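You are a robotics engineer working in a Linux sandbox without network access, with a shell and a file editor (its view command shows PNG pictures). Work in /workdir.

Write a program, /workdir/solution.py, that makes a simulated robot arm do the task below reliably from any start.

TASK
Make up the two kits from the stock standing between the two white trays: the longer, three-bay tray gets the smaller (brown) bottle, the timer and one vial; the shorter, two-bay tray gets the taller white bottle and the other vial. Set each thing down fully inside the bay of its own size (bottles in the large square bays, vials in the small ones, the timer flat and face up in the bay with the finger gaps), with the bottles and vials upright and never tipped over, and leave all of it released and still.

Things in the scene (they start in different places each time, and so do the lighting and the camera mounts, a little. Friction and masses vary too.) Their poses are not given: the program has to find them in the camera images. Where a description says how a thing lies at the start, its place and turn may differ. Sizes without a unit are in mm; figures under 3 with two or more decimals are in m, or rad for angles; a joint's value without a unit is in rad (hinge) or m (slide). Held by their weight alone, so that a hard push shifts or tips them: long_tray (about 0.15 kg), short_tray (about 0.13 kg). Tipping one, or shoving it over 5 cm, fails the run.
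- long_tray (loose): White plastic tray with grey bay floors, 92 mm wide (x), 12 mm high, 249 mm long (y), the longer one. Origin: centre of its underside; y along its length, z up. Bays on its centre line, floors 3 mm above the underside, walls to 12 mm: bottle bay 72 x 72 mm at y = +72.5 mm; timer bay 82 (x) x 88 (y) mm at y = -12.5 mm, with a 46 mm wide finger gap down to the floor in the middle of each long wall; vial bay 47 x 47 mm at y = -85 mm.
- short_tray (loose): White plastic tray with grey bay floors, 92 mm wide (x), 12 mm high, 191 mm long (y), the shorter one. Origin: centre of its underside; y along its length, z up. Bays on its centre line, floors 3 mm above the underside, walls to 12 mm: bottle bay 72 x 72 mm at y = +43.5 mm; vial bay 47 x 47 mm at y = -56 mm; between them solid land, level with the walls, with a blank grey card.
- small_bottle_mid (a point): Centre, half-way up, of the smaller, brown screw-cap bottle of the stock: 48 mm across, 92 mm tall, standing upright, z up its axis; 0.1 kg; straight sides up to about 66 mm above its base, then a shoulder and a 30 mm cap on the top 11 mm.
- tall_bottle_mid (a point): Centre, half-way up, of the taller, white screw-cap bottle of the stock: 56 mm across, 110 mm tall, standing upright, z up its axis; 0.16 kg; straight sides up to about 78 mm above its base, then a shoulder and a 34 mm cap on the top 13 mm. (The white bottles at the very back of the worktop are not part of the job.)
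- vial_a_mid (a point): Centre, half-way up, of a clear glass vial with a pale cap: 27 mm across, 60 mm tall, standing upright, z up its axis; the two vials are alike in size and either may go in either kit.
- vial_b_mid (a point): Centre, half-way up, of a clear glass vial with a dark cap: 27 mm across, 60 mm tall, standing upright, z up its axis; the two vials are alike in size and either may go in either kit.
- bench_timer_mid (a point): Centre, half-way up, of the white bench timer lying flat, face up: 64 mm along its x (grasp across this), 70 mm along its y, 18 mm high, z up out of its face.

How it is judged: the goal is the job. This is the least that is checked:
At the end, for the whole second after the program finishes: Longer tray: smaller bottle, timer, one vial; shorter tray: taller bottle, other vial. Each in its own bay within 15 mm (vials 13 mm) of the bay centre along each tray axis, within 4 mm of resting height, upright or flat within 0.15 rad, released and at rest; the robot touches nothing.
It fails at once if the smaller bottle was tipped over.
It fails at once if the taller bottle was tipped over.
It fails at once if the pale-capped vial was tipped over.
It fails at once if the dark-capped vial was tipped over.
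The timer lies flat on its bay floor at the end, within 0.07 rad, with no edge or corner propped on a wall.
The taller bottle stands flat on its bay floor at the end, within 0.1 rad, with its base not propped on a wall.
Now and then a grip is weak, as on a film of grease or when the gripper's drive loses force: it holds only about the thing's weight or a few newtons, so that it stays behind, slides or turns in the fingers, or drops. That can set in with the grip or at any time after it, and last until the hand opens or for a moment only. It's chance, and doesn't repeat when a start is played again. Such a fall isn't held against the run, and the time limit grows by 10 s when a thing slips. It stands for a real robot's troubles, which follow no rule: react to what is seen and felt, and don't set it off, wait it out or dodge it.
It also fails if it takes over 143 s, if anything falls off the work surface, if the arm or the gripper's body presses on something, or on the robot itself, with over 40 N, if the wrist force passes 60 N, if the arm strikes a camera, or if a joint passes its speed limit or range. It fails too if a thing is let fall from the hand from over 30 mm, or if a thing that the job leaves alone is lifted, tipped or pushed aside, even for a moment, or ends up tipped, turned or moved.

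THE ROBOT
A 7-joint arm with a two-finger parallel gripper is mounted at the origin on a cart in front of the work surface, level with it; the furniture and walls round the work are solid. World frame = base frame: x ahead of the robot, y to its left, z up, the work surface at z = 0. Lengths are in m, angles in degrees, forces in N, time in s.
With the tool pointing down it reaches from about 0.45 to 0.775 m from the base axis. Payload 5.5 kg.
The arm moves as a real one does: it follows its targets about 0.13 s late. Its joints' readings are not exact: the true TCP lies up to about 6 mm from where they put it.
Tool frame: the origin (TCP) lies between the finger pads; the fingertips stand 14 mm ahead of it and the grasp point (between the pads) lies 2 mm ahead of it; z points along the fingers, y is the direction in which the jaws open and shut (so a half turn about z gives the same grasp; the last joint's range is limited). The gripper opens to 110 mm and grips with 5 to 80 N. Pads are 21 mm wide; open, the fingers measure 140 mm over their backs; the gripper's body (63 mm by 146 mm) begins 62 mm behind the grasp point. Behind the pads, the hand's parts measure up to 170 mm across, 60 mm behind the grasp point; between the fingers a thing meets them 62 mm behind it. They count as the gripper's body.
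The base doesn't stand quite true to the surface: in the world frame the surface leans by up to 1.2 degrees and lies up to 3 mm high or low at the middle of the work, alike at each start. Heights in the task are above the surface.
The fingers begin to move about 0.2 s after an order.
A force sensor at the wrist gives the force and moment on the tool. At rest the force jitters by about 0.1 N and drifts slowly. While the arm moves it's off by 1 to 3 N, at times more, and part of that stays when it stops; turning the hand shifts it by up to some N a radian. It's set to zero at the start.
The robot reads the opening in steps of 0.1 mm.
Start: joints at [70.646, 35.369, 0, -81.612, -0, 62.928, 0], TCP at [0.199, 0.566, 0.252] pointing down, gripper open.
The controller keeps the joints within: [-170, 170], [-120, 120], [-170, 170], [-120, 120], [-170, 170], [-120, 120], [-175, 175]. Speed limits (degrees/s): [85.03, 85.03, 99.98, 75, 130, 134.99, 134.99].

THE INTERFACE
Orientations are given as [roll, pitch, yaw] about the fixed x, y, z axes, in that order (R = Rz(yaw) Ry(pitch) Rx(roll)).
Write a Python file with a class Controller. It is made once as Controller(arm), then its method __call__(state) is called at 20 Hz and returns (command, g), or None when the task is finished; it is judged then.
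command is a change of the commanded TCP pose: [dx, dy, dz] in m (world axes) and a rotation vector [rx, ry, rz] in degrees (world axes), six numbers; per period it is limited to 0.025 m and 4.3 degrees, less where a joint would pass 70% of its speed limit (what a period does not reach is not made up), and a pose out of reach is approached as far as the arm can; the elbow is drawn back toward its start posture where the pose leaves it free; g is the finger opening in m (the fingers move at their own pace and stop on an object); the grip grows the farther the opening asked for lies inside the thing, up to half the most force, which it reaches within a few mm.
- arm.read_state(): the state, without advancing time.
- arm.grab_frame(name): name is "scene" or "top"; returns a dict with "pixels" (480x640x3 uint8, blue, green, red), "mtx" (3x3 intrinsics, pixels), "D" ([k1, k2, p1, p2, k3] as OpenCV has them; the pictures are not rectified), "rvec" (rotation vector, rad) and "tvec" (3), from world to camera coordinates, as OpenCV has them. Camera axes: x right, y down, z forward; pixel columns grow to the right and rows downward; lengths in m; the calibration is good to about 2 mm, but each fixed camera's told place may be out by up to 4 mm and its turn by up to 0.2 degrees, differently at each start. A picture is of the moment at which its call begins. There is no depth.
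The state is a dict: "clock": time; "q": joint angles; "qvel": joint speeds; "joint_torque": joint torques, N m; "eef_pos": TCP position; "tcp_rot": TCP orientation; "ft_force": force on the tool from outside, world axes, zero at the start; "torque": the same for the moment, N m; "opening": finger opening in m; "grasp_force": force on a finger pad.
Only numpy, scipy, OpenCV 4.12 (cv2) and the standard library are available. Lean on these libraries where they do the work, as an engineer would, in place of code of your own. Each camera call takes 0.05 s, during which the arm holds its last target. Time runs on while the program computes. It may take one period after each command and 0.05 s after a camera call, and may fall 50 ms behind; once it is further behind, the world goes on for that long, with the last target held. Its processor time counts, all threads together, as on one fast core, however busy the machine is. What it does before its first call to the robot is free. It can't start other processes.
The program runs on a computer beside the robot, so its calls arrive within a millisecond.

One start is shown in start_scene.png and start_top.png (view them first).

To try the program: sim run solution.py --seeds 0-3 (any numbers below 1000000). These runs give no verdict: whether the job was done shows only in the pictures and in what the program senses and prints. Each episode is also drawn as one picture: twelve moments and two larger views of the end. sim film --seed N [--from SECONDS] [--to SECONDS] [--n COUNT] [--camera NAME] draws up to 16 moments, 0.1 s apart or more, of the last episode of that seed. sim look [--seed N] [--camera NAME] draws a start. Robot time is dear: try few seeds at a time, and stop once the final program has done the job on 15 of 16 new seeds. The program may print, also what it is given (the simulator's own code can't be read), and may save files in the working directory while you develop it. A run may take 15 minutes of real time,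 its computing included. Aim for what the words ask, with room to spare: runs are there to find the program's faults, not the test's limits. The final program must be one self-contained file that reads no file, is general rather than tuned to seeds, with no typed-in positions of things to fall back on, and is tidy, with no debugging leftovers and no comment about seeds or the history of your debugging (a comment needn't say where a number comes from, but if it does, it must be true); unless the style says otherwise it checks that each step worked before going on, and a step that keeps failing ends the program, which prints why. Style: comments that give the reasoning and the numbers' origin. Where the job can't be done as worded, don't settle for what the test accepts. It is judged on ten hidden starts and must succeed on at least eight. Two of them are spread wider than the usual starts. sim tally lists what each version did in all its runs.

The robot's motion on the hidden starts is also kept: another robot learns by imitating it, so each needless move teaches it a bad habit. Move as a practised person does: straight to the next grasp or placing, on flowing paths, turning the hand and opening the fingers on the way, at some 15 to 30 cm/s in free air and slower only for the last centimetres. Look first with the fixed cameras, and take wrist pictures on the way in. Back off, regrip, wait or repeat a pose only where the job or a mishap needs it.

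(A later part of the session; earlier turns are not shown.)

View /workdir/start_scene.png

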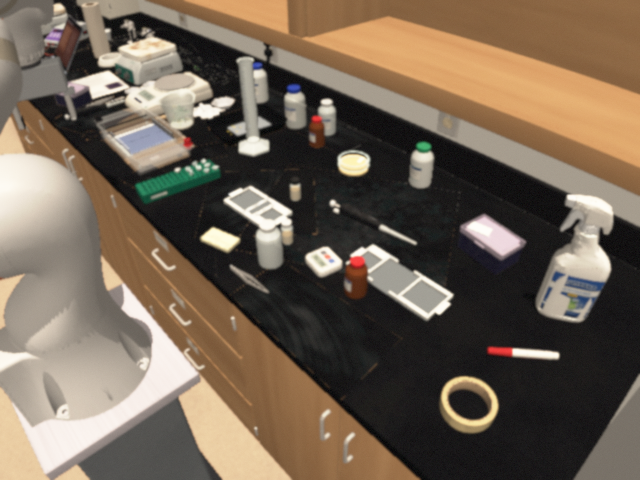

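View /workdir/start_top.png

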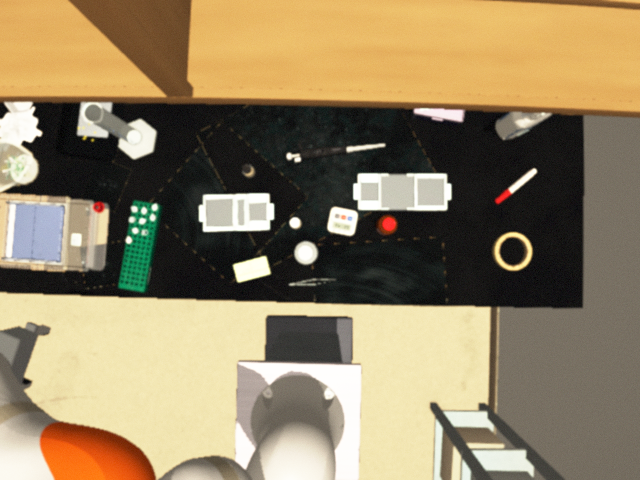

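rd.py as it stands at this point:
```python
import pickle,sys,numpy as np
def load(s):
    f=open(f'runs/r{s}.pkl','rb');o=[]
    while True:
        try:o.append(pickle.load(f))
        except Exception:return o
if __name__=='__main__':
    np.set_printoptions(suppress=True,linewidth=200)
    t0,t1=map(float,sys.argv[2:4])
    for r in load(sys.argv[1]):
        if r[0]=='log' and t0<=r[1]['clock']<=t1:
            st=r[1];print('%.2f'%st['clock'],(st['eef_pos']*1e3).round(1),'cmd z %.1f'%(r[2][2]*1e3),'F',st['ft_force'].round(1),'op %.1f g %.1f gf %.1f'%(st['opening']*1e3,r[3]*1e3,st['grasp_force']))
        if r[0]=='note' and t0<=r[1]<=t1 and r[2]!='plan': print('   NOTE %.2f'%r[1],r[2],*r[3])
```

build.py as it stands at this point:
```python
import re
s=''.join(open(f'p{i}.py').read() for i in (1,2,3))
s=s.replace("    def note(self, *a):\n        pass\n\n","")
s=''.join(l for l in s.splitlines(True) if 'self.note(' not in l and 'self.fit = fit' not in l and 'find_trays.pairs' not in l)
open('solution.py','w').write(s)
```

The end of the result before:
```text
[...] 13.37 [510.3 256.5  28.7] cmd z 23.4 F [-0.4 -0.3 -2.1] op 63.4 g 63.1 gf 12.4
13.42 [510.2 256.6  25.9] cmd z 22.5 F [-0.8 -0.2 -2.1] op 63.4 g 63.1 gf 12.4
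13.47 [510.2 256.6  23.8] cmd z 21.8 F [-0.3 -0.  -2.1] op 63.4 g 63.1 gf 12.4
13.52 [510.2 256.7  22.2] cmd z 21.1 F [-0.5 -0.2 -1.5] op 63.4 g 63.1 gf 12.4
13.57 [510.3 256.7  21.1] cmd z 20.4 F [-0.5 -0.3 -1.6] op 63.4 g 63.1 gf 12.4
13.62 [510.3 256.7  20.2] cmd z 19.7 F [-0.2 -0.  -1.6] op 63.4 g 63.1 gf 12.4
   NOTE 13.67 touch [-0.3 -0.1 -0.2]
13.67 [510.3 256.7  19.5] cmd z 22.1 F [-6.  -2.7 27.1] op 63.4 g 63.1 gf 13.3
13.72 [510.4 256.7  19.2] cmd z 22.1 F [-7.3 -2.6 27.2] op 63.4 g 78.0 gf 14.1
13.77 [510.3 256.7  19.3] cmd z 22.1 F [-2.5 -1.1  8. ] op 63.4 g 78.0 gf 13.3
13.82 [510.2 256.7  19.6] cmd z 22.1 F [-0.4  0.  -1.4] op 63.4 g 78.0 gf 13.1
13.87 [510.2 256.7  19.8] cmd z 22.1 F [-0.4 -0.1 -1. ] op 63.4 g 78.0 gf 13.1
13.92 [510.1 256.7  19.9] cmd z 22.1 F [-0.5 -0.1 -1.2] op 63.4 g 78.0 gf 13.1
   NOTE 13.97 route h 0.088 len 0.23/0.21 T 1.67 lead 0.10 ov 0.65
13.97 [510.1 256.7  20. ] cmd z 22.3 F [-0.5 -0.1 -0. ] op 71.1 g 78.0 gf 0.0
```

```bash
cd /workdir && sim film --seed 307 --from 12.0 --to 13.53 --n 4 ; sim film --seed 307 --from 10.5 --to 13.53 --n 16; python3 - <<'EOF'
import cv2,numpy as np,glob
fs=sorted(glob.glob('pics/part_*_307.png'));print(fs,[cv2.imread(f).shape for f in fs],glob.glob('pics/film_*_307.png'))
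a,b=cv2.imread(fs[1]),cv2.imread(fs[3])
cell=lambda im,k:cv2.resize(im[225*(k//4)+45:225*(k//4)+120,300*(k%4)+90:300*(k%4)+170],None,fx=4,fy=4,interpolation=cv2.INTER_CUBIC)
r=[np.hstack([cell(im,k) for k in range(11,16)]) for im in(a,b)]
a,b=cv2.imread(fs[0]),cv2.imread(fs[2]);h,w=a.shape[0]//2,a.shape[1]//2
c=lambda im,k:cv2.resize(im[h*(k//2):,w*(k%2):][int(.25*h):int(.55*h),int(.3*w):int(.5*w)],(400,450),interpolation=cv2.INTER_CUBIC)
r.append(np.hstack([c(a,2),c(b,2),c(a,3),c(b,3)]))
cv2.imwrite('pics/t.png',np.vstack(r))
EOF
```

View /workdir/pics/t.png

```text
picture: /workdir/pics/part_4_307.png
picture: /workdir/pics/part_5_307.png
['pics/part_2_307.png', 'pics/part_3_307.png', 'pics/part_4_307.png', 'pics/part_5_307.png'] [(900, 1200, 3), (900, 1200, 3), (900, 1200, 3), (900, 1200, 3)] ['pics/film_99_307.png', 'pics/film_100_307.png']
```

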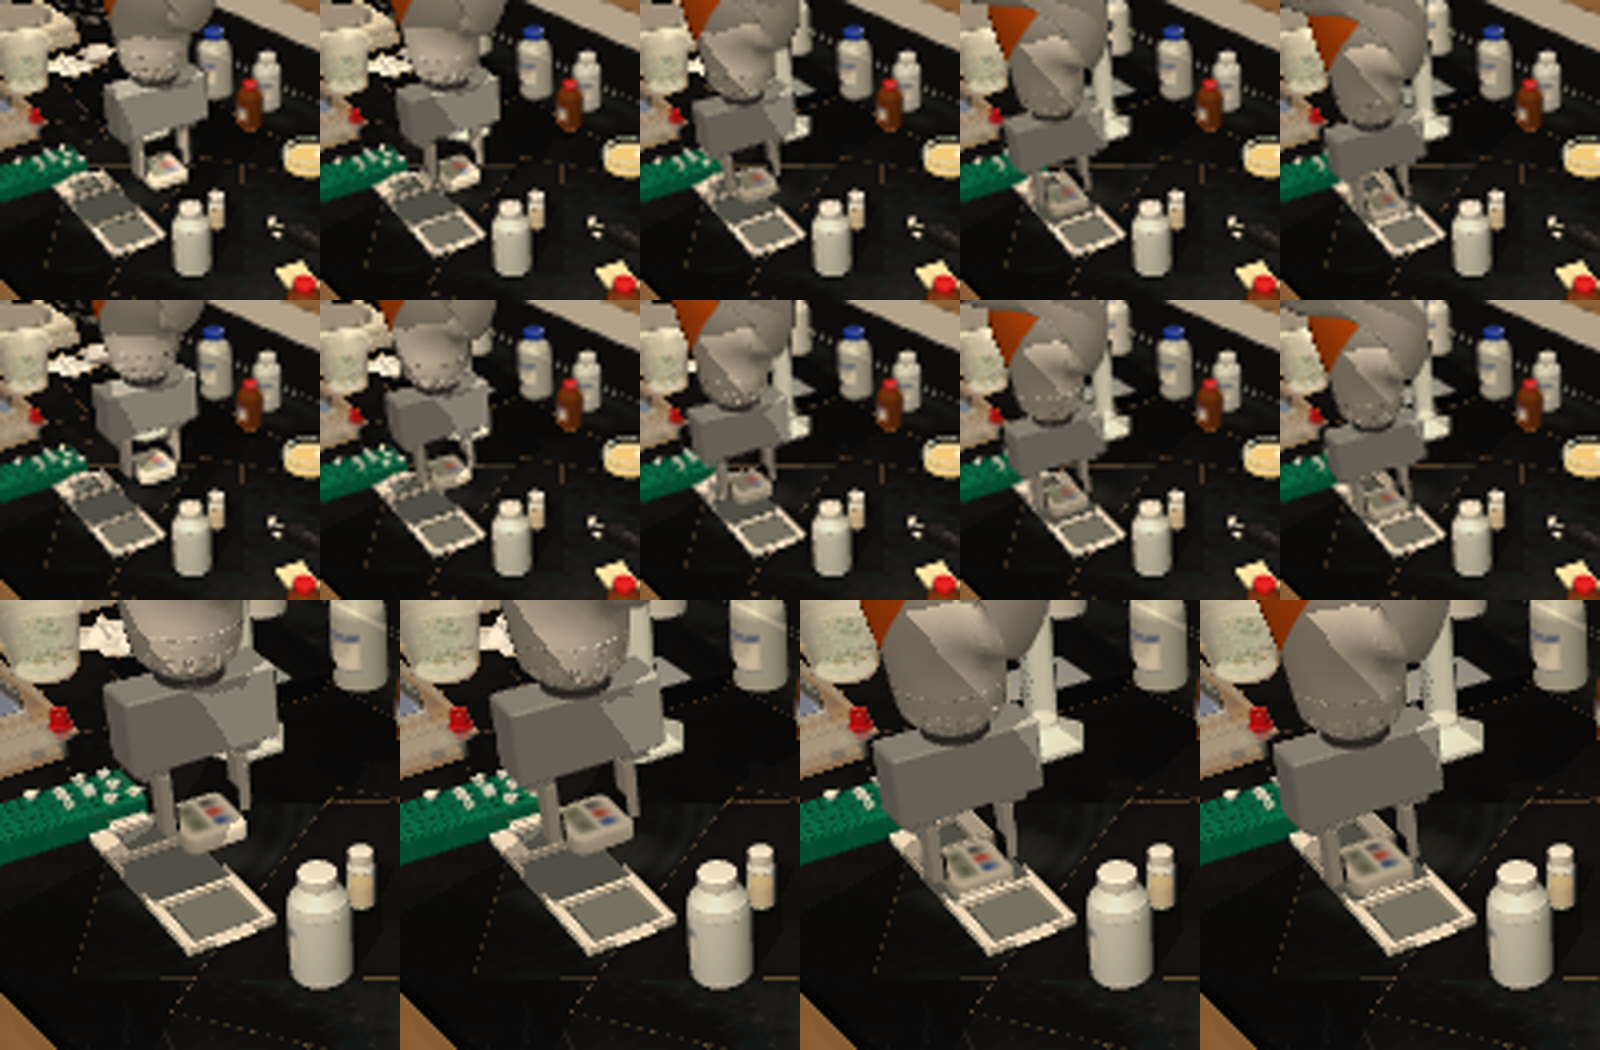

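```bash
cd /workdir && sim film --seed 307 --from 13.4 --to 13.7 --n 4 ; python3 - <<'EOF'
import cv2,numpy as np,glob
a=cv2.imread('pics/part_2_307.png')[450:,600:];b=cv2.imread('pics/part_6_307.png')
R=[b[450*(k//2):450*(k//2)+450,600*(k%2):600*(k%2)+600] for k in range(4)]
def sh(x,y,w):
    f=lambda im:cv2.GaussianBlur(cv2.cvtColor(im,6).astype(np.float32),(0,0),.7)[w]
    M=np.eye(2,3,dtype=np.float32);cv2.findTransformECC(f(x),f(y),M,cv2.MOTION_TRANSLATION);return M[:,2].round(2)
for r in R: print('body',sh(r,a,np.s_[148:182,200:256]),'timer',sh(r,a,np.s_[187:201,226:244]))
z=lambda im:cv2.resize(im[160:225,200:266],None,fx=8,fy=8,interpolation=cv2.INTER_LANCZOS4)
cv2.imwrite('pics/t.png',np.hstack([z(a),z(R[1]),z(R[3])]))
EOF
```

View /workdir/pics/t.png

```text
picture: /workdir/pics/part_6_307.png
Traceback (most recent call last):
  File "<stdin>", line 7, in <module>
  File "<stdin>", line 6, in sh
cv2.error: OpenCV(4.12.0) /io/opencv/modules/video/src/ecc.cpp:589: error: (-7:Iterations do not converge) The algorithm stopped before its convergence. The correlation is going to be minimized. Images may be uncorrelated or non-overlapped in function 'findTransformECC'
```

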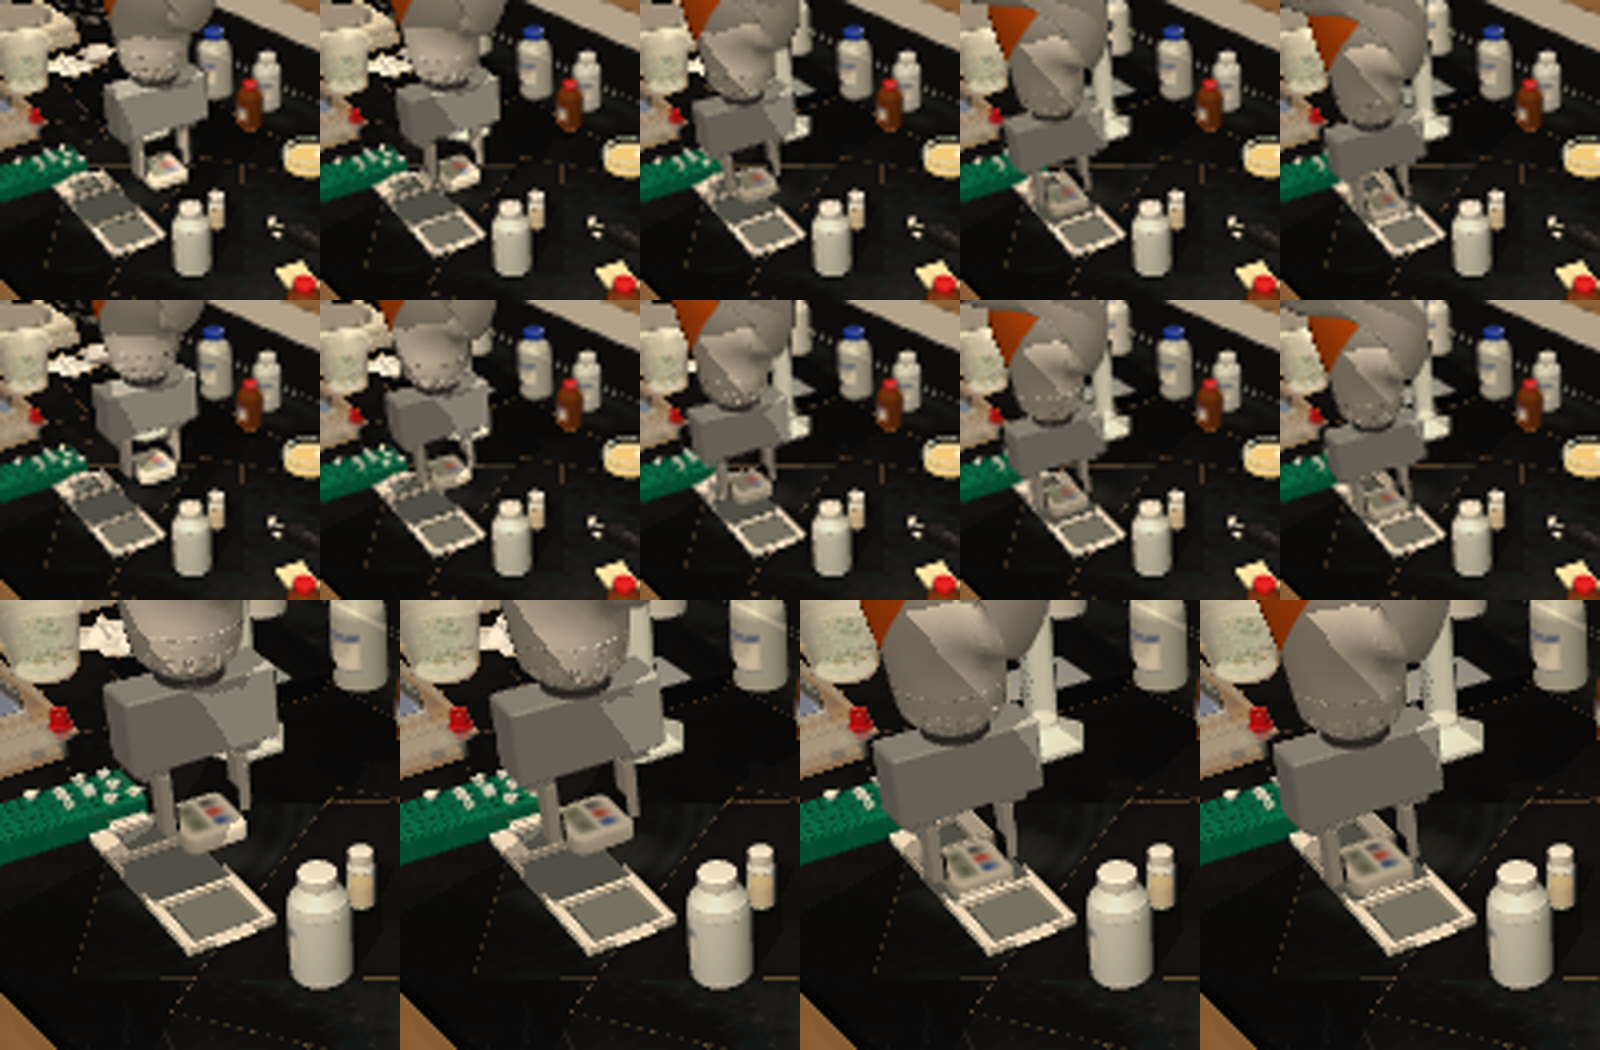

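```bash
cd /workdir && python3 - <<'EOF'
import cv2,numpy as np,glob
a=cv2.imread('pics/part_2_307.png')[450:,600:];b=cv2.imread('pics/part_6_307.png')
R=[b[450*(k//2):450*(k//2)+450,600*(k%2):600*(k%2)+600] for k in range(4)]
def sh(x,y,w):
    f=lambda im:cv2.GaussianBlur(cv2.cvtColor(im,6).astype(np.float32),(0,0),.7)
    X,Y=f(x),f(y);best=[]
    for dx in np.arange(-2,2.1,.1):
      for dy in np.arange(-3,3.1,.1):
        best.append((np.abs(cv2.warpAffine(X,np.float32([[1,0,dx],[0,1,dy]]),(300,300))[w]-Y[w]).mean(),dx,dy))
    return np.round(min(best),2)
for r in R: print('body',sh(r,a,np.s_[148:182,200:256]),'timer',sh(r,a,np.s_[188:200,227:243]))
z=lambda im:cv2.resize(im[160:225,200:266],None,fx=8,fy=8,interpolation=cv2.INTER_LANCZOS4)
cv2.imwrite('pics/t.png',np.hstack([z(a),z(R[1]),z(R[3])]))
EOF
```

View /workdir/pics/t.png

```text
body [1.25 0.   0.1 ] timer [10.37  0.3   1.8 ]
body [ 3.02 -0.1  -0.8 ] timer [6.54 0.1  0.8 ]
body [ 4.49 -0.3  -1.3 ] timer [3.35 0.   0.1 ]
body [ 5.07 -0.3  -1.6 ] timer [2.27 0.   0.  ]
```

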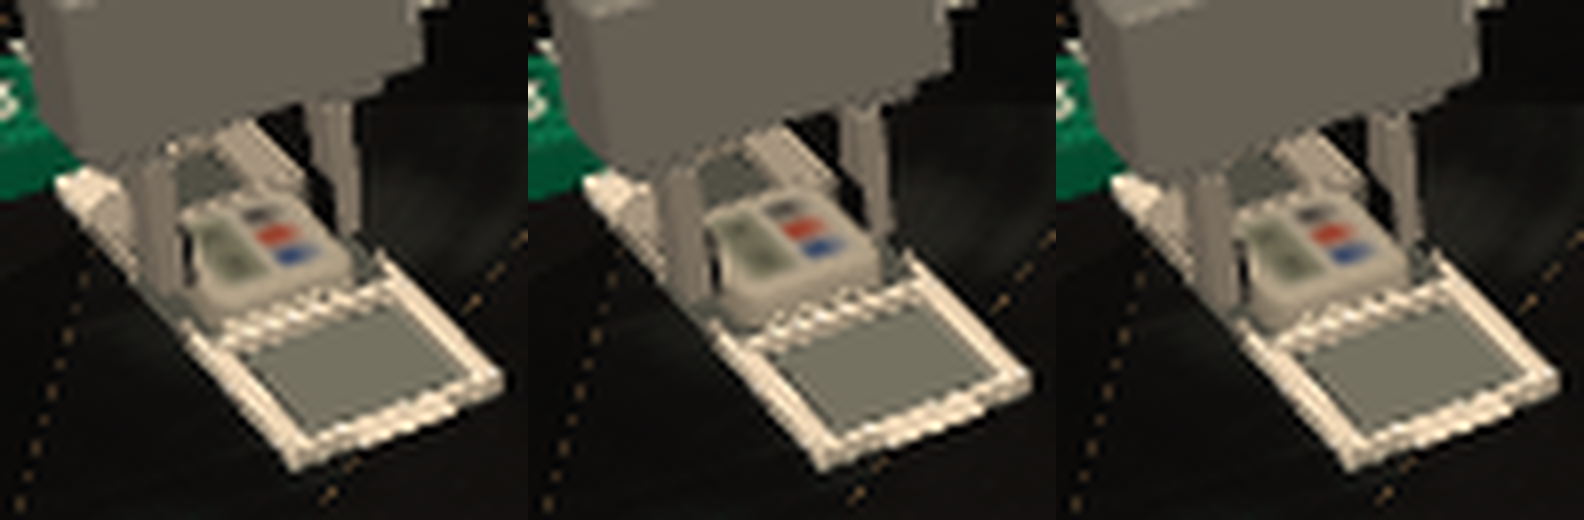

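```bash
cd /workdir && python3 - <<'EOF'
from rd import *
for s in (1,2,3,4,5,6,7,8,9,10,11,12,13,14,205,307):
    L=[r for r in load(s) if r[0]=='log'];run=[]
    for r in L+[None]:
        if r and r[1]['grasp_force']>.5: run.append(r)
        elif run:
            weak=[x for i,x in enumerate(run) if i>3 and x[1]['grasp_force']<38 and run[max(i-7,0)][3]<x[1]['opening']-.002 and x[3]<x[1]['opening']-.002]
            tim=abs(run[-1][1]['opening']-.065)<.007
            if len(weak)>1: print(s,'WEAK %.1f'%run[0][1]['clock'],' '.join('%.0f/%.1f'%(x[1]['grasp_force'],x[1]['opening']*1e3) for x in run[::2]))
            elif tim and len(run)>12: print(s,'timer',' '.join('%.0f/%.1f/%.2f'%(x[1]['grasp_force'],x[1]['opening']*1e3,x[3]*1e3) for x in (run[6],run[len(run)//2],run[-9],run[-4])),'maxF %.0f'%max(x[1]['ft_force'][2] for x in run))
            run=[]
EOF
python3 rd.py 205 24.8 25.9
```

```text
1 timer 40/62.8/58.00 40/62.8/62.98 15/63.4/62.98 15/63.4/78.00 maxF 30
2 timer 40/63.1/58.00 40/63.1/58.00 12/63.5/63.25 12/63.5/78.00 maxF 26
3 WEAK 11.4 39/26.4 40/26.4 40/26.4 40/26.4 40/26.4 22/26.5 10/26.8 10/26.8 10/26.8 10/26.8 10/26.8 10/26.8 10/26.8 10/26.8 10/26.8 10/26.8 10/26.8 1/26.9 1/26.9 1/26.9 1/26.9 1/26.9 1/26.9
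4 timer 40/62.8/58.00 40/62.8/62.98 15/63.4/62.98 15/63.4/78.00 maxF 26
5 WEAK 8.7 39/26.4 40/26.4 32/26.4 28/26.5 28/26.5 28/26.5 28/26.5 28/26.5 28/26.5 28/26.5 28/26.5 28/26.5 28/26.5 6/26.8 6/26.8 6/26.8 6/26.8 6/26.8 6/26.8 6/26.8 6/26.8 6/26.8 6/26.8 6/26.8
5 timer 40/62.7/58.00 40/62.7/62.85 14/63.2/62.85 15/63.2/78.00 maxF 23
6 timer 40/63.0/58.00 40/63.0/58.00 13/63.4/63.11 14/63.5/78.00 maxF 27
7 timer 40/62.8/58.00 40/62.8/58.00 15/63.4/62.98 16/63.4/78.00 maxF 30
8 timer 40/63.0/58.00 40/63.0/58.00 14/63.5/63.11 14/63.5/78.00 maxF 29
9 timer 40/63.1/58.00 40/63.1/58.00 12/63.5/63.25 13/63.5/78.00 maxF 25
9 WEAK 21.0 40/46.7 40/46.7 23/46.9 17/47.0 17/47.0 17/47.0 10/47.1 10/47.1 9/47.1 10/47.1 10/47.1
10 timer 40/68.1/64.00 40/68.1/64.00 12/68.5/68.26 14/68.6/84.00 maxF 29
11 timer 40/62.6/58.00 40/62.6/62.72 15/63.1/62.72 16/63.1/78.00 maxF 30
11 WEAK 21.4 40/26.4 40/26.4 13/26.7 11/26.8 11/26.8 11/26.8 11/26.8 11/26.8 11/26.8 11/26.8 11/26.8 11/26.8 11/26.8 11/26.8 9/26.8 9/26.8 9/26.8 9/26.8 9/26.8 10/26.8 9/26.8 9/26.8
12 timer 40/62.8/58.00 40/62.8/62.98 15/63.4/62.98 16/63.4/78.00 maxF 30
13 timer 40/62.4/58.00 40/62.4/58.00 16/63.0/62.59 17/63.0/78.00 maxF 34
14 timer 40/62.8/58.00 40/62.8/58.00 15/63.4/62.98 17/63.4/78.00 maxF 32
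205 timer 40/62.8/58.00 40/62.8/62.98 15/63.4/62.98 17/63.4/78.00 maxF 31
205 timer 40/62.8/58.00 15/63.4/62.98 15/63.4/62.98 16/63.4/78.00 maxF 5
205 timer 11/61.1/62.98 11/62.3/62.98 11/61.9/62.98 5/63.1/78.00 maxF 13
205 timer 40/62.8/58.00 18/63.4/62.98 18/63.4/62.98 19/63.4/78.00 maxF 30
205 timer 40/63.0/58.00 15/63.5/63.11 16/63.5/63.11 16/63.5/78.00 maxF 26
307 timer 40/63.0/58.00 40/63.0/58.00 12/63.4/63.11 13/63.4/78.00 maxF 27
24.80 [532.9 227.9  17.6] cmd z 19.0 F [ 0.2  0.1 -0.1] op 78.0 g 58.0 gf 0.0
24.85 [532.9 227.9  17.5] cmd z 19.0 F [ 0.4  0.2 -0. ] op 74.8 g 58.0 gf 0.0
24.90 [532.9 227.9  17.5] cmd z 19.0 F [ 0.3 -0.   0.1] op 70.5 g 58.0 gf 0.0
24.95 [532.9 227.9  17.5] cmd z 19.0 F [0.2 0.2 0. ] op 65.7 g 58.0 gf 0.0
   NOTE 25.00 route h 0.049 len 0.09/0.09 T 1.31 lead 0.25 ov 0.32
25.00 [532.9 227.9  17.4] cmd z 19.3 F [ 0.3  0.2 -0.5] op 63.0 g 58.0 gf 39.9
25.05 [532.9 227.9  17.4] cmd z 21.5 F [ 0.3  0.1 -0.8] op 62.8 g 58.0 gf 39.9
25.10 [532.8 227.9  17.6] cmd z 26.2 F [ 0.2  0.2 -1.5] op 62.8 g 58.0 gf 39.9
25.15 [532.8 227.9  18.3] cmd z 33.0 F [ 0.2  0.2 -2.4] op 62.8 g 58.0 gf 39.9
   NOTE 25.20 slip 14.5 False 0.0002 0.0
25.20 [532.7 227.9  20.6] cmd z 22.2 F [0.  0.1 0. ] op 62.6 g 58.0 gf 14.5
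   NOTE 25.25 route h 0.022 len 0.00/0.00 T 0.28 lead 0.00 ov 0.00
25.25 [532.7 228.   24.2] cmd z 22.2 F [-0.7  0.   6.3] op 61.5 g 63.0 gf 11.8
25.30 [533.1 228.3  24.9] cmd z 22.1 F [-0.1  0.4  6.7] op 61.1 g 63.0 gf 11.4
25.35 [533.  228.3  23.2] cmd z 21.5 F [1.1 0.  3.8] op 61.9 g 63.0 gf 11.5
25.40 [532.8 228.2  21.9] cmd z 20.6 F [1.1 0.1 4. ] op 62.3 g 63.0 gf 11.5
25.45 [532.8 228.2  21. ] cmd z 19.8 F [1.1 0.  4.5] op 62.6 g 63.0 gf 11.5
   NOTE 25.50 touch [0.  0.2 3. ]
25.50 [532.8 228.2  20.4] cmd z 22.4 F [-0.8 -0.5 12.7] op 62.8 g 63.0 gf 5.9
25.55 [532.9 228.3  19.8] cmd z 22.4 F [-0.4 -0.2 12.8] op 63.1 g 78.0 gf 6.8
25.60 [532.8 228.3  19.9] cmd z 22.4 F [ 1.2 -0.1  0.5] op 63.1 g 78.0 gf 5.1
25.65 [532.6 228.3  20.2] cmd z 22.4 F [ 0.2 -0.  -0.8] op 63.1 g 78.0 gf 4.8
25.70 [532.6 228.4  20.5] cmd z 22.4 F [ 0.2  0.1 -0.7] op 63.1 g 78.0 gf 4.7
25.75 [532.6 228.4  20.6] cmd z 22.4 F [ 0.3  0.1 -0.6] op 63.1 g 78.0 gf 4.7
   NOTE 25.80 outcome seated False
   NOTE 25.85 between 0.95
25.80 [532.6 228.4  20.7] cmd z 22.2 F [ 0.3 -0.   0. ] op 70.9 g 78.0 gf 0.0
25.90 [532.6 228.4  20.8] cmd z 21.3 F [0.4 0.1 0.1] op 77.1 g 78.0 gf 0.0
```

```bash
cd /workdir && python3 - <<'EOF'
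from rd import *
from collections import defaultdict
D=defaultdict(list)
for s in (0,1,2,3,4,5,6,7,8,9,10,11,12,13,14,101,104,139,205,307):
    L=[r for r in load(s) if r[0]=='log'];run=[]
    for r in L+[None]:
        if r and r[1]['grasp_force']>36: run.append(r[1]['opening']*1e3)
        elif run:
            if len(run)>8: D[round(run[-1]/8)].append((round(run[0]-min(run),1),round(run[1]-min(run),1),round(run[3]-min(run),1),s))
            run=[]
for k,v in D.items(): print(k*8,len(v),[tuple(map(float,x)) for x in sorted(v)[-4:]])
EOF
cat runi.sh inj*.py; sed -n '/^class Held/,/^class Controller/p;/def bring/,/def landing_spot/p' p3.py
```

```text
24 38 [(0.0, 0.0, 0.0, 205.0), (0.0, 0.0, 0.0, 205.0), (0.0, 0.0, 0.0, 307.0), (0.0, 0.0, 0.0, 307.0)]
64 22 [(0.1, 0.0, 0.0, 12.0), (0.1, 0.0, 0.0, 13.0), (0.1, 0.0, 0.0, 14.0), (0.1, 0.0, 0.0, 205.0)]
56 24 [(0.1, 0.0, 0.0, 14.0), (0.1, 0.0, 0.0, 101.0), (0.1, 0.0, 0.0, 139.0), (0.1, 0.0, 0.0, 139.0)]
48 18 [(0.1, 0.0, 0.0, 0.0), (0.1, 0.0, 0.0, 6.0), (0.1, 0.0, 0.0, 7.0), (0.1, 0.0, 0.0, 9.0)]
72 1 [(0.0, 0.0, 0.0, 10.0)]
cd /workdir; mkdir -p runs; cat p1.py p2.py p3.py > full.py; cat full.py devtail.py inject.py > dev.py
sim run dev.py --seeds $1 > out.txt; cat out.txt
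awk '/^seed [0-9]+: /{s=$2;gsub(":","",s)} /KEY/{print "mv runs/"$2".pkl runs/r"s".pkl"}' out.txt | sh

_Dev = Controller
class Controller(_Dev):
    def __init__(s, arm):
        super().__init__(arm); s.hit=set(); s.cur=None; s.until=0; s.rng=None
    def bring(s, held, base_now, yaw, lowest, watch):
        it=held.plan.item
        if s.rng is None: s.rng=np.random.default_rng(int(abs(it.xy[0])*1e4))
        if watch and it not in s.hit:
            s.hit.add(it); s.cur=(held, it.xy.copy(), base_now()[:2], s.rng.uniform(0,.9))
        return (yield from super().bring(held, base_now, yaw, lowest, watch))
    def __call__(s, st):
        r=super().__call__(st)
        if s.cur:
            h,a,b,f=s.cur
            if np.linalg.norm(s.p[:2]-a)>=f*np.linalg.norm(b-a)-.03 and s.p[2]>h.height+.002:
                print('%.2f INJECT'%s.now,h.plan.item.name,round(f,2)); s.until=s.now+.6; s.w=h.firm+.0013; s.cur=None
        if r is not None and s.now<s.until: r=(r[0],max(r[1],s.w))
        return r
class Held:
    """An item in the hand, by the arm's readings at the moment of the grip."""

    def __init__(self, plan, q, p, yaw, opening):
        self.plan, self.q, self.p, self.yaw = plan, q, p, yaw
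        self.firm = opening  # the opening under full force
        self.slid = False
        self.height = plan.pick[2] - plan.item.z
        self.load = plan.item, self.height, plan.turn

    def tcp_offset(self, estimator, yaw):
        """From the item's base to the TCP with the hand at this yaw, by the latest estimates."""
        return rot_z(yaw - self.yaw) @ (self.p + estimator.tcp_error(self.q, self.p) - self.plan.item.origin())

    def parts(self, estimator, view):
        yaw = tool_yaw(view.tool)
        base = view.tcp + estimator.tcp_error(view.q, view.tcp) - self.tcp_offset(estimator, yaw)
        return [part @ rot_z(yaw + self.plan.turn).T + base for part in self.plan.item.parts]


class Controller:
    def bring(self, held, base_now, yaw, lowest, watch):
        """Take the held item until its base stands at base_now(). Returns how that ended: "seated",
        "unfelt" (down, but no floor felt), "early" (met something too high), "slipping" or "gone"."""
        item = held.plan.item
        goal_now = lambda: base_now() + held.tcp_offset(self.estimator, yaw) + HOVER * UP
        route = Route(self.pose, np.r_[goal_now(), yaw, self.pose[4]], (held.plan.width,) * 2, self.obstacles(item),
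                      held.load, lowest, speed=0.22)  # slow enough for a dropped flask to mostly land upright
        self.note('route', route)

        def look():
            view = self.picture("scene")
            self.estimator.see_hand(view)
            self.note('hand', self.estimator.fit and self.estimator.fit[0])
            others = [p for other in self.items if other is not item for p in other.placed_parts()]
            held.slid = has_slid(view, held.parts(self.estimator, view), self.hand_in(view)[1:3] + others)

        # One picture as the lift ends, one in time to correct the aim.
        pictures = [route.up_time, max(route.descent_start - 0.2, route.up_time + 0.2)] if watch else []
        rest, eased = self.force[2], False
        for t, pose in self.follow(route, goal_now, pictures, look):
            pad = self.state["grasp_force"]
            height = self.p[2] + self.bias[2] - route.goal[2] + HOVER
            if pad < 0.3:
                yield self.halt(share=0.4)
                return "gone"
            if watch and not eased and (pad < SAFE_PAD_FORCE[item.name] or held.slid):
                self.note('slip', round(pad, 1), held.slid, round(height, 4), round(float(route.progress(t)), 2))
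                yield self.halt(share=0.4 if t > route.lead + 0.2 else 0.0)
                return "slipping"
            if pad > FIRM:
                held.firm = self.state["opening"]
            # Arm and bench are stiff, tens of N per mm. A grip eased to about 10 N lets the thing slide
            # instead, which limits a set-down to some 30 N. Ordered now, it takes hold on the way down.
            if not eased and t + 0.25 > route.descent_start and (
                    not watch or route.poses(t + 0.2)[0, 2] < route.goal[2] + 0.021):
                self.g, eased = held.firm + 0.15 * MM, True
            if t < route.descent_start:
                rest += 0.2 * (self.force[2] - rest)
            elif self.force[2] - rest > (3.5 if height < 6 * MM else 6.0):
                self.note('touch', self.p + self.estimator.tcp_error(self.q, self.p) - goal_now() + HOVER * UP)
                yield self.halt(rise=0.4 * MM)
                return "seated" if height < 4.5 * MM else "early"
            # A weak grip cannot press hard enough for the floor to be felt; nor may the creep go on
            # until the fingertips, 5 mm above the timer's underside, meet it.
            if t > route.descent_start and height < (-0.5 * MM if pad < 5 else -2.5 * MM):
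                yield self.halt()
                return "unfelt"
            yield self.command(pose - [0, 0, CREEP * max(t - route.duration + 0.15, 0), 0, 0])

    def landing_spot(self, held, xy):
```

```bash
cd /workdir && cat > ed.py <<'EOF'
def sub(f,a,b):
    s=open(f).read(); assert s.count(a)==1,(f,a,s.count(a)); open(f,'w').write(s.replace(a,b))
f='p3.py'
sub(f,"""        self.firm = opening  # the opening under full force
        self.slid = False
        self.height = plan.pick[2] - plan.item.z
        self.load = plan.item, self.height, plan.turn
""","""        self.width = self.firm = opening  # the opening under full force: at the grip, and latest
        self.slid = False
        self.sag = 0.0                    # how much lower than at the grip it may hang
        self.height = plan.pick[2] - plan.item.z

    @property
    def load(self):
        return self.plan.item, self.height + self.sag, self.plan.turn

    def feel(self, opening, pad_force):
        \"\"\"A sound grip's opening is steady to 0.1 mm. Everything narrows toward its top, the timer by
        0.3 mm per mm, so a smaller opening shows a slide even when the grip is firm again. Gripped
        there, the thing would wedge the fingers apart on landing, and must land at a creep.\"\"\"
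        narrower = opening < self.width - 0.5 * MM
        self.slid |= narrower
        if pad_force > FIRM:
            self.firm = opening
            if narrower:
                self.sag = self.plan.item.height - self.height + 0.014  # its top at the fingertips
""")
sub(f,"""held.tcp_offset(self.estimator, yaw) + HOVER * UP
""","""held.tcp_offset(self.estimator, yaw) + (HOVER + held.sag) * UP
""")
sub(f,"held.slid = has_slid(","held.slid |= has_slid(")
sub(f,"""        rest, eased = self.force[2], False
""","""        rest, eased = self.force[2], False
        down = route.goal[2] - HOVER - held.sag  # the TCP's height at touch-down, if nothing has slid
""")
sub(f,"self.bias[2] - route.goal[2] + HOVER\n","self.bias[2] - down\n")
sub(f,"""            if watch and not eased and (pad""","""            if not eased:
                held.feel(self.state["opening"], pad)
            if watch and not eased and (pad""")
sub(f,"""                yield self.halt(share=0.4 if t > route.lead + 0.2 else 0.0)
""","""                # The arm coasts on by about 0.4 of its lag. Early on, only the lift is left to coast,
                # so that the thing can go back where it stood.
                yield self.halt(share=0.4 if t > route.lead + 0.2 else 0.4 * UP)
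""")
sub(f,"""            if pad > FIRM:
                held.firm = self.state["opening"]
""","")
sub(f,"""Ordered now, it takes hold on the way down.
            if not eased and t + 0.25 > route.descent_start and (
                    not watch or route.poses(t + 0.2)[0, 2] < route.goal[2] + 0.021):
""","""Ordered now, it takes hold on the way down,
            # and higher up for a thing that may have slid.
            if not eased and t + 0.25 > route.descent_start and (
                    route.poses(t + 0.2)[0, 2] < route.goal[2] + (0.021 if watch else 0.035)):
""")
EOF
python3 ed.py; python3 build.py; awk 'length>120' solution.py; cp inject.py inject_drop.py
cat > inject.py <<'EOF'

_Dev = Controller
class Controller(_Dev):
    """Test: really grip the timer 7.5 mm too high, and let the program learn of it part-way, as after a momentary slip."""
    def __init__(s, arm):
        super().__init__(arm); s.done=False; s.cur=None
    def approach(s, plan):
        if plan.item.name=='timer' and not s.done: plan=plan._replace(pick=plan.pick+[0,0,.0075,0,0])
        return (yield from super().approach(plan))
    def bring(s, held, base_now, yaw, lowest, watch):
        it=held.plan.item
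        if it.name=='timer' and not s.done:
            s.done=True; held.p=held.p-[0,0,.0075]; held.height=GRIP_HEIGHT['timer']
            s.cur=(held, base_now()[:2], .17 if abs(base_now()[0]-.5065)<.01 else .12); print('opening',held.width)
        return (yield from super().bring(held, base_now, yaw, lowest, watch))
    def __call__(s, st):
        if s.cur and np.linalg.norm(s.p[:2]-s.cur[1])<s.cur[2]:
            s.cur[0].width+=.0023; s.cur=None; print('%.2f INJECT'%s.now)
        return super().__call__(st)
EOF
bash runi.sh 307,300 | grep -v lost
```

```text
seed 307: ran (42.57 s, 1.42 s of it while the program computed)
  peaks (forces smoothed over 0.04 s; joint_speed as a share of its limit): {'wrist_N': 24.57, 'joint_speed': 0.61}
  printed:
    KEY e3637021
    0.10 plan dark vial -> short tray cost 3.0 pick [366.9 216.1] place [ 416.6 -361. ] yaw [75. 75.] tilt 0 gap 12
    3.77 slip 9.4 False 0.0042 0.0
    The dark vial is slipping: putting it down.
    4.38 touch [-0.1 -0.  -0.3]
    4.67 outcome seated False
    4.72 between 0.72
    9.03 touch [-0.   0.1  0.1]
    9.32 plan timer -> long tray cost 6.6 pick [ 561.9 -311.3] place [506.5 260.6] yaw [83. 82.] tilt 0 gap 12
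    opening 0.060456
    14.14 INJECT
    14.19 slip 38.1 True 0.0918 0.81
    The timer is slipping: putting it down.
    15.89 touch [-0.4 -0.1 -5.4]
    16.19 outcome early False
    16.24 between None
    19.44 relocate timer True [0.6091 0.1649] 0.0 -8
    19.44 plan timer -> long tray cost 4.1 pick [609.1 164.9] place [508.8 256.7] yaw [82. 82.] tilt 0 gap 7
    24.02 touch [-0.4 -0.1 -0.2]
    24.32 plan white bottle -> short tray cost 1.7 pick [526.2  44.7] place [ 418.1 -265. ] yaw [60. 60.] tilt 0 gap 12
    26.57 slip 34.7 False 0.0001 0.0
    The white bottle is slipping: putting it down.
    27.12 touch [-0.3 -0.1 -0.4]
    27.42 outcome seated False
    27.47 between 0.76
    30.62 touch [-0.3  0.1 -0.5]
    30.92 plan brown bottle -> long tray cost 1.8 pick [ 549.6 -164.8] place [497.7 172.4] yaw [60. 60.] tilt 0 gap 12
    35.52 touch [-0.3 -0.2 -0.3]
    35.82 plan pale vial -> long tray cost 1.3 pick [622. 105.] place [518.3 328.6] yaw [60. 60.] tilt 0 gap 12
    40.02 touch [-0.3 -0.  -0.1]
    Both kits are made up.
seed 300: ran (42.85 s, 5.95 s of it while the program computed)
  peaks (forces smoothed over 0.04 s; joint_speed as a share of its limit): {'wrist_N': 22.64, 'joint_speed': 0.52}
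  printed:
    KEY b6b0e90f
    0.10 plan white bottle -> short tray cost 0.8 pick [621. 149.] place [508.5 262.1] yaw [60. 60.] tilt 0 gap 12
    4.42 slip 27.2 False 0.0 0.0
    The white bottle is slipping: putting it down.
    4.92 touch [0.1 0.1 0.1]
    5.22 outcome seated False
    5.28 between 0.83
    7.62 touch [-0.1 -0.1 -0.3]
    7.92 plan timer -> long tray cost 6.2 pick [409.3 115. ] place [ 521.7 -314.6] yaw [104.  86.] tilt 0 gap 7
    No firm grip on the timer: opening again.
    12.93 relocate timer True [0.4096 0.1149] 0.0 13
    12.93 plan timer -> long tray cost 5.9 pick [409.6 114.9] place [ 523.3 -314.6] yaw [103.  86.] tilt 0 gap 7
    No firm grip on the timer: opening again.
    19.33 relocate timer True [0.4086 0.1146] 0.0 13
    19.33 plan timer -> long tray cost 5.8 pick [408.6 114.6] place [ 523.7 -314.7] yaw [103.  86.] tilt 0 gap 12
    No firm grip on the timer: opening again.
    25.85 relocate timer True [0.4074 0.1143] 0.0 13
    25.85 plan timer -> long tray cost 5.0 pick [407.4 114.3] place [ 523.9 -314.6] yaw [103.  86.] tilt 0 gap 12
    No firm grip on the timer: opening again.
    32.37 relocate timer True [0.4061 0.1142] 0.0 13
    32.37 plan timer -> long tray cost 4.8 pick [406.1 114.2] place [ 523.9 -314.4] yaw [103.  86.] tilt 0 gap 12
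    No firm grip on the timer: opening again.
    38.83 relocate timer True [0.4048 0.114 ] 0.0 13
    38.83 plan timer -> long tray cost 4.6 pick [404.8 114. ] place [ 524.1 -314.4] yaw [103.  86.] tilt -9 gap 12
    Stopped: the timer could not be placed in 5 tries
seed 300 drawn, picture: /workdir/pics/film_102_300.png
seed 307 drawn, picture: /workdir/pics/film_102_307.png
2 run
```

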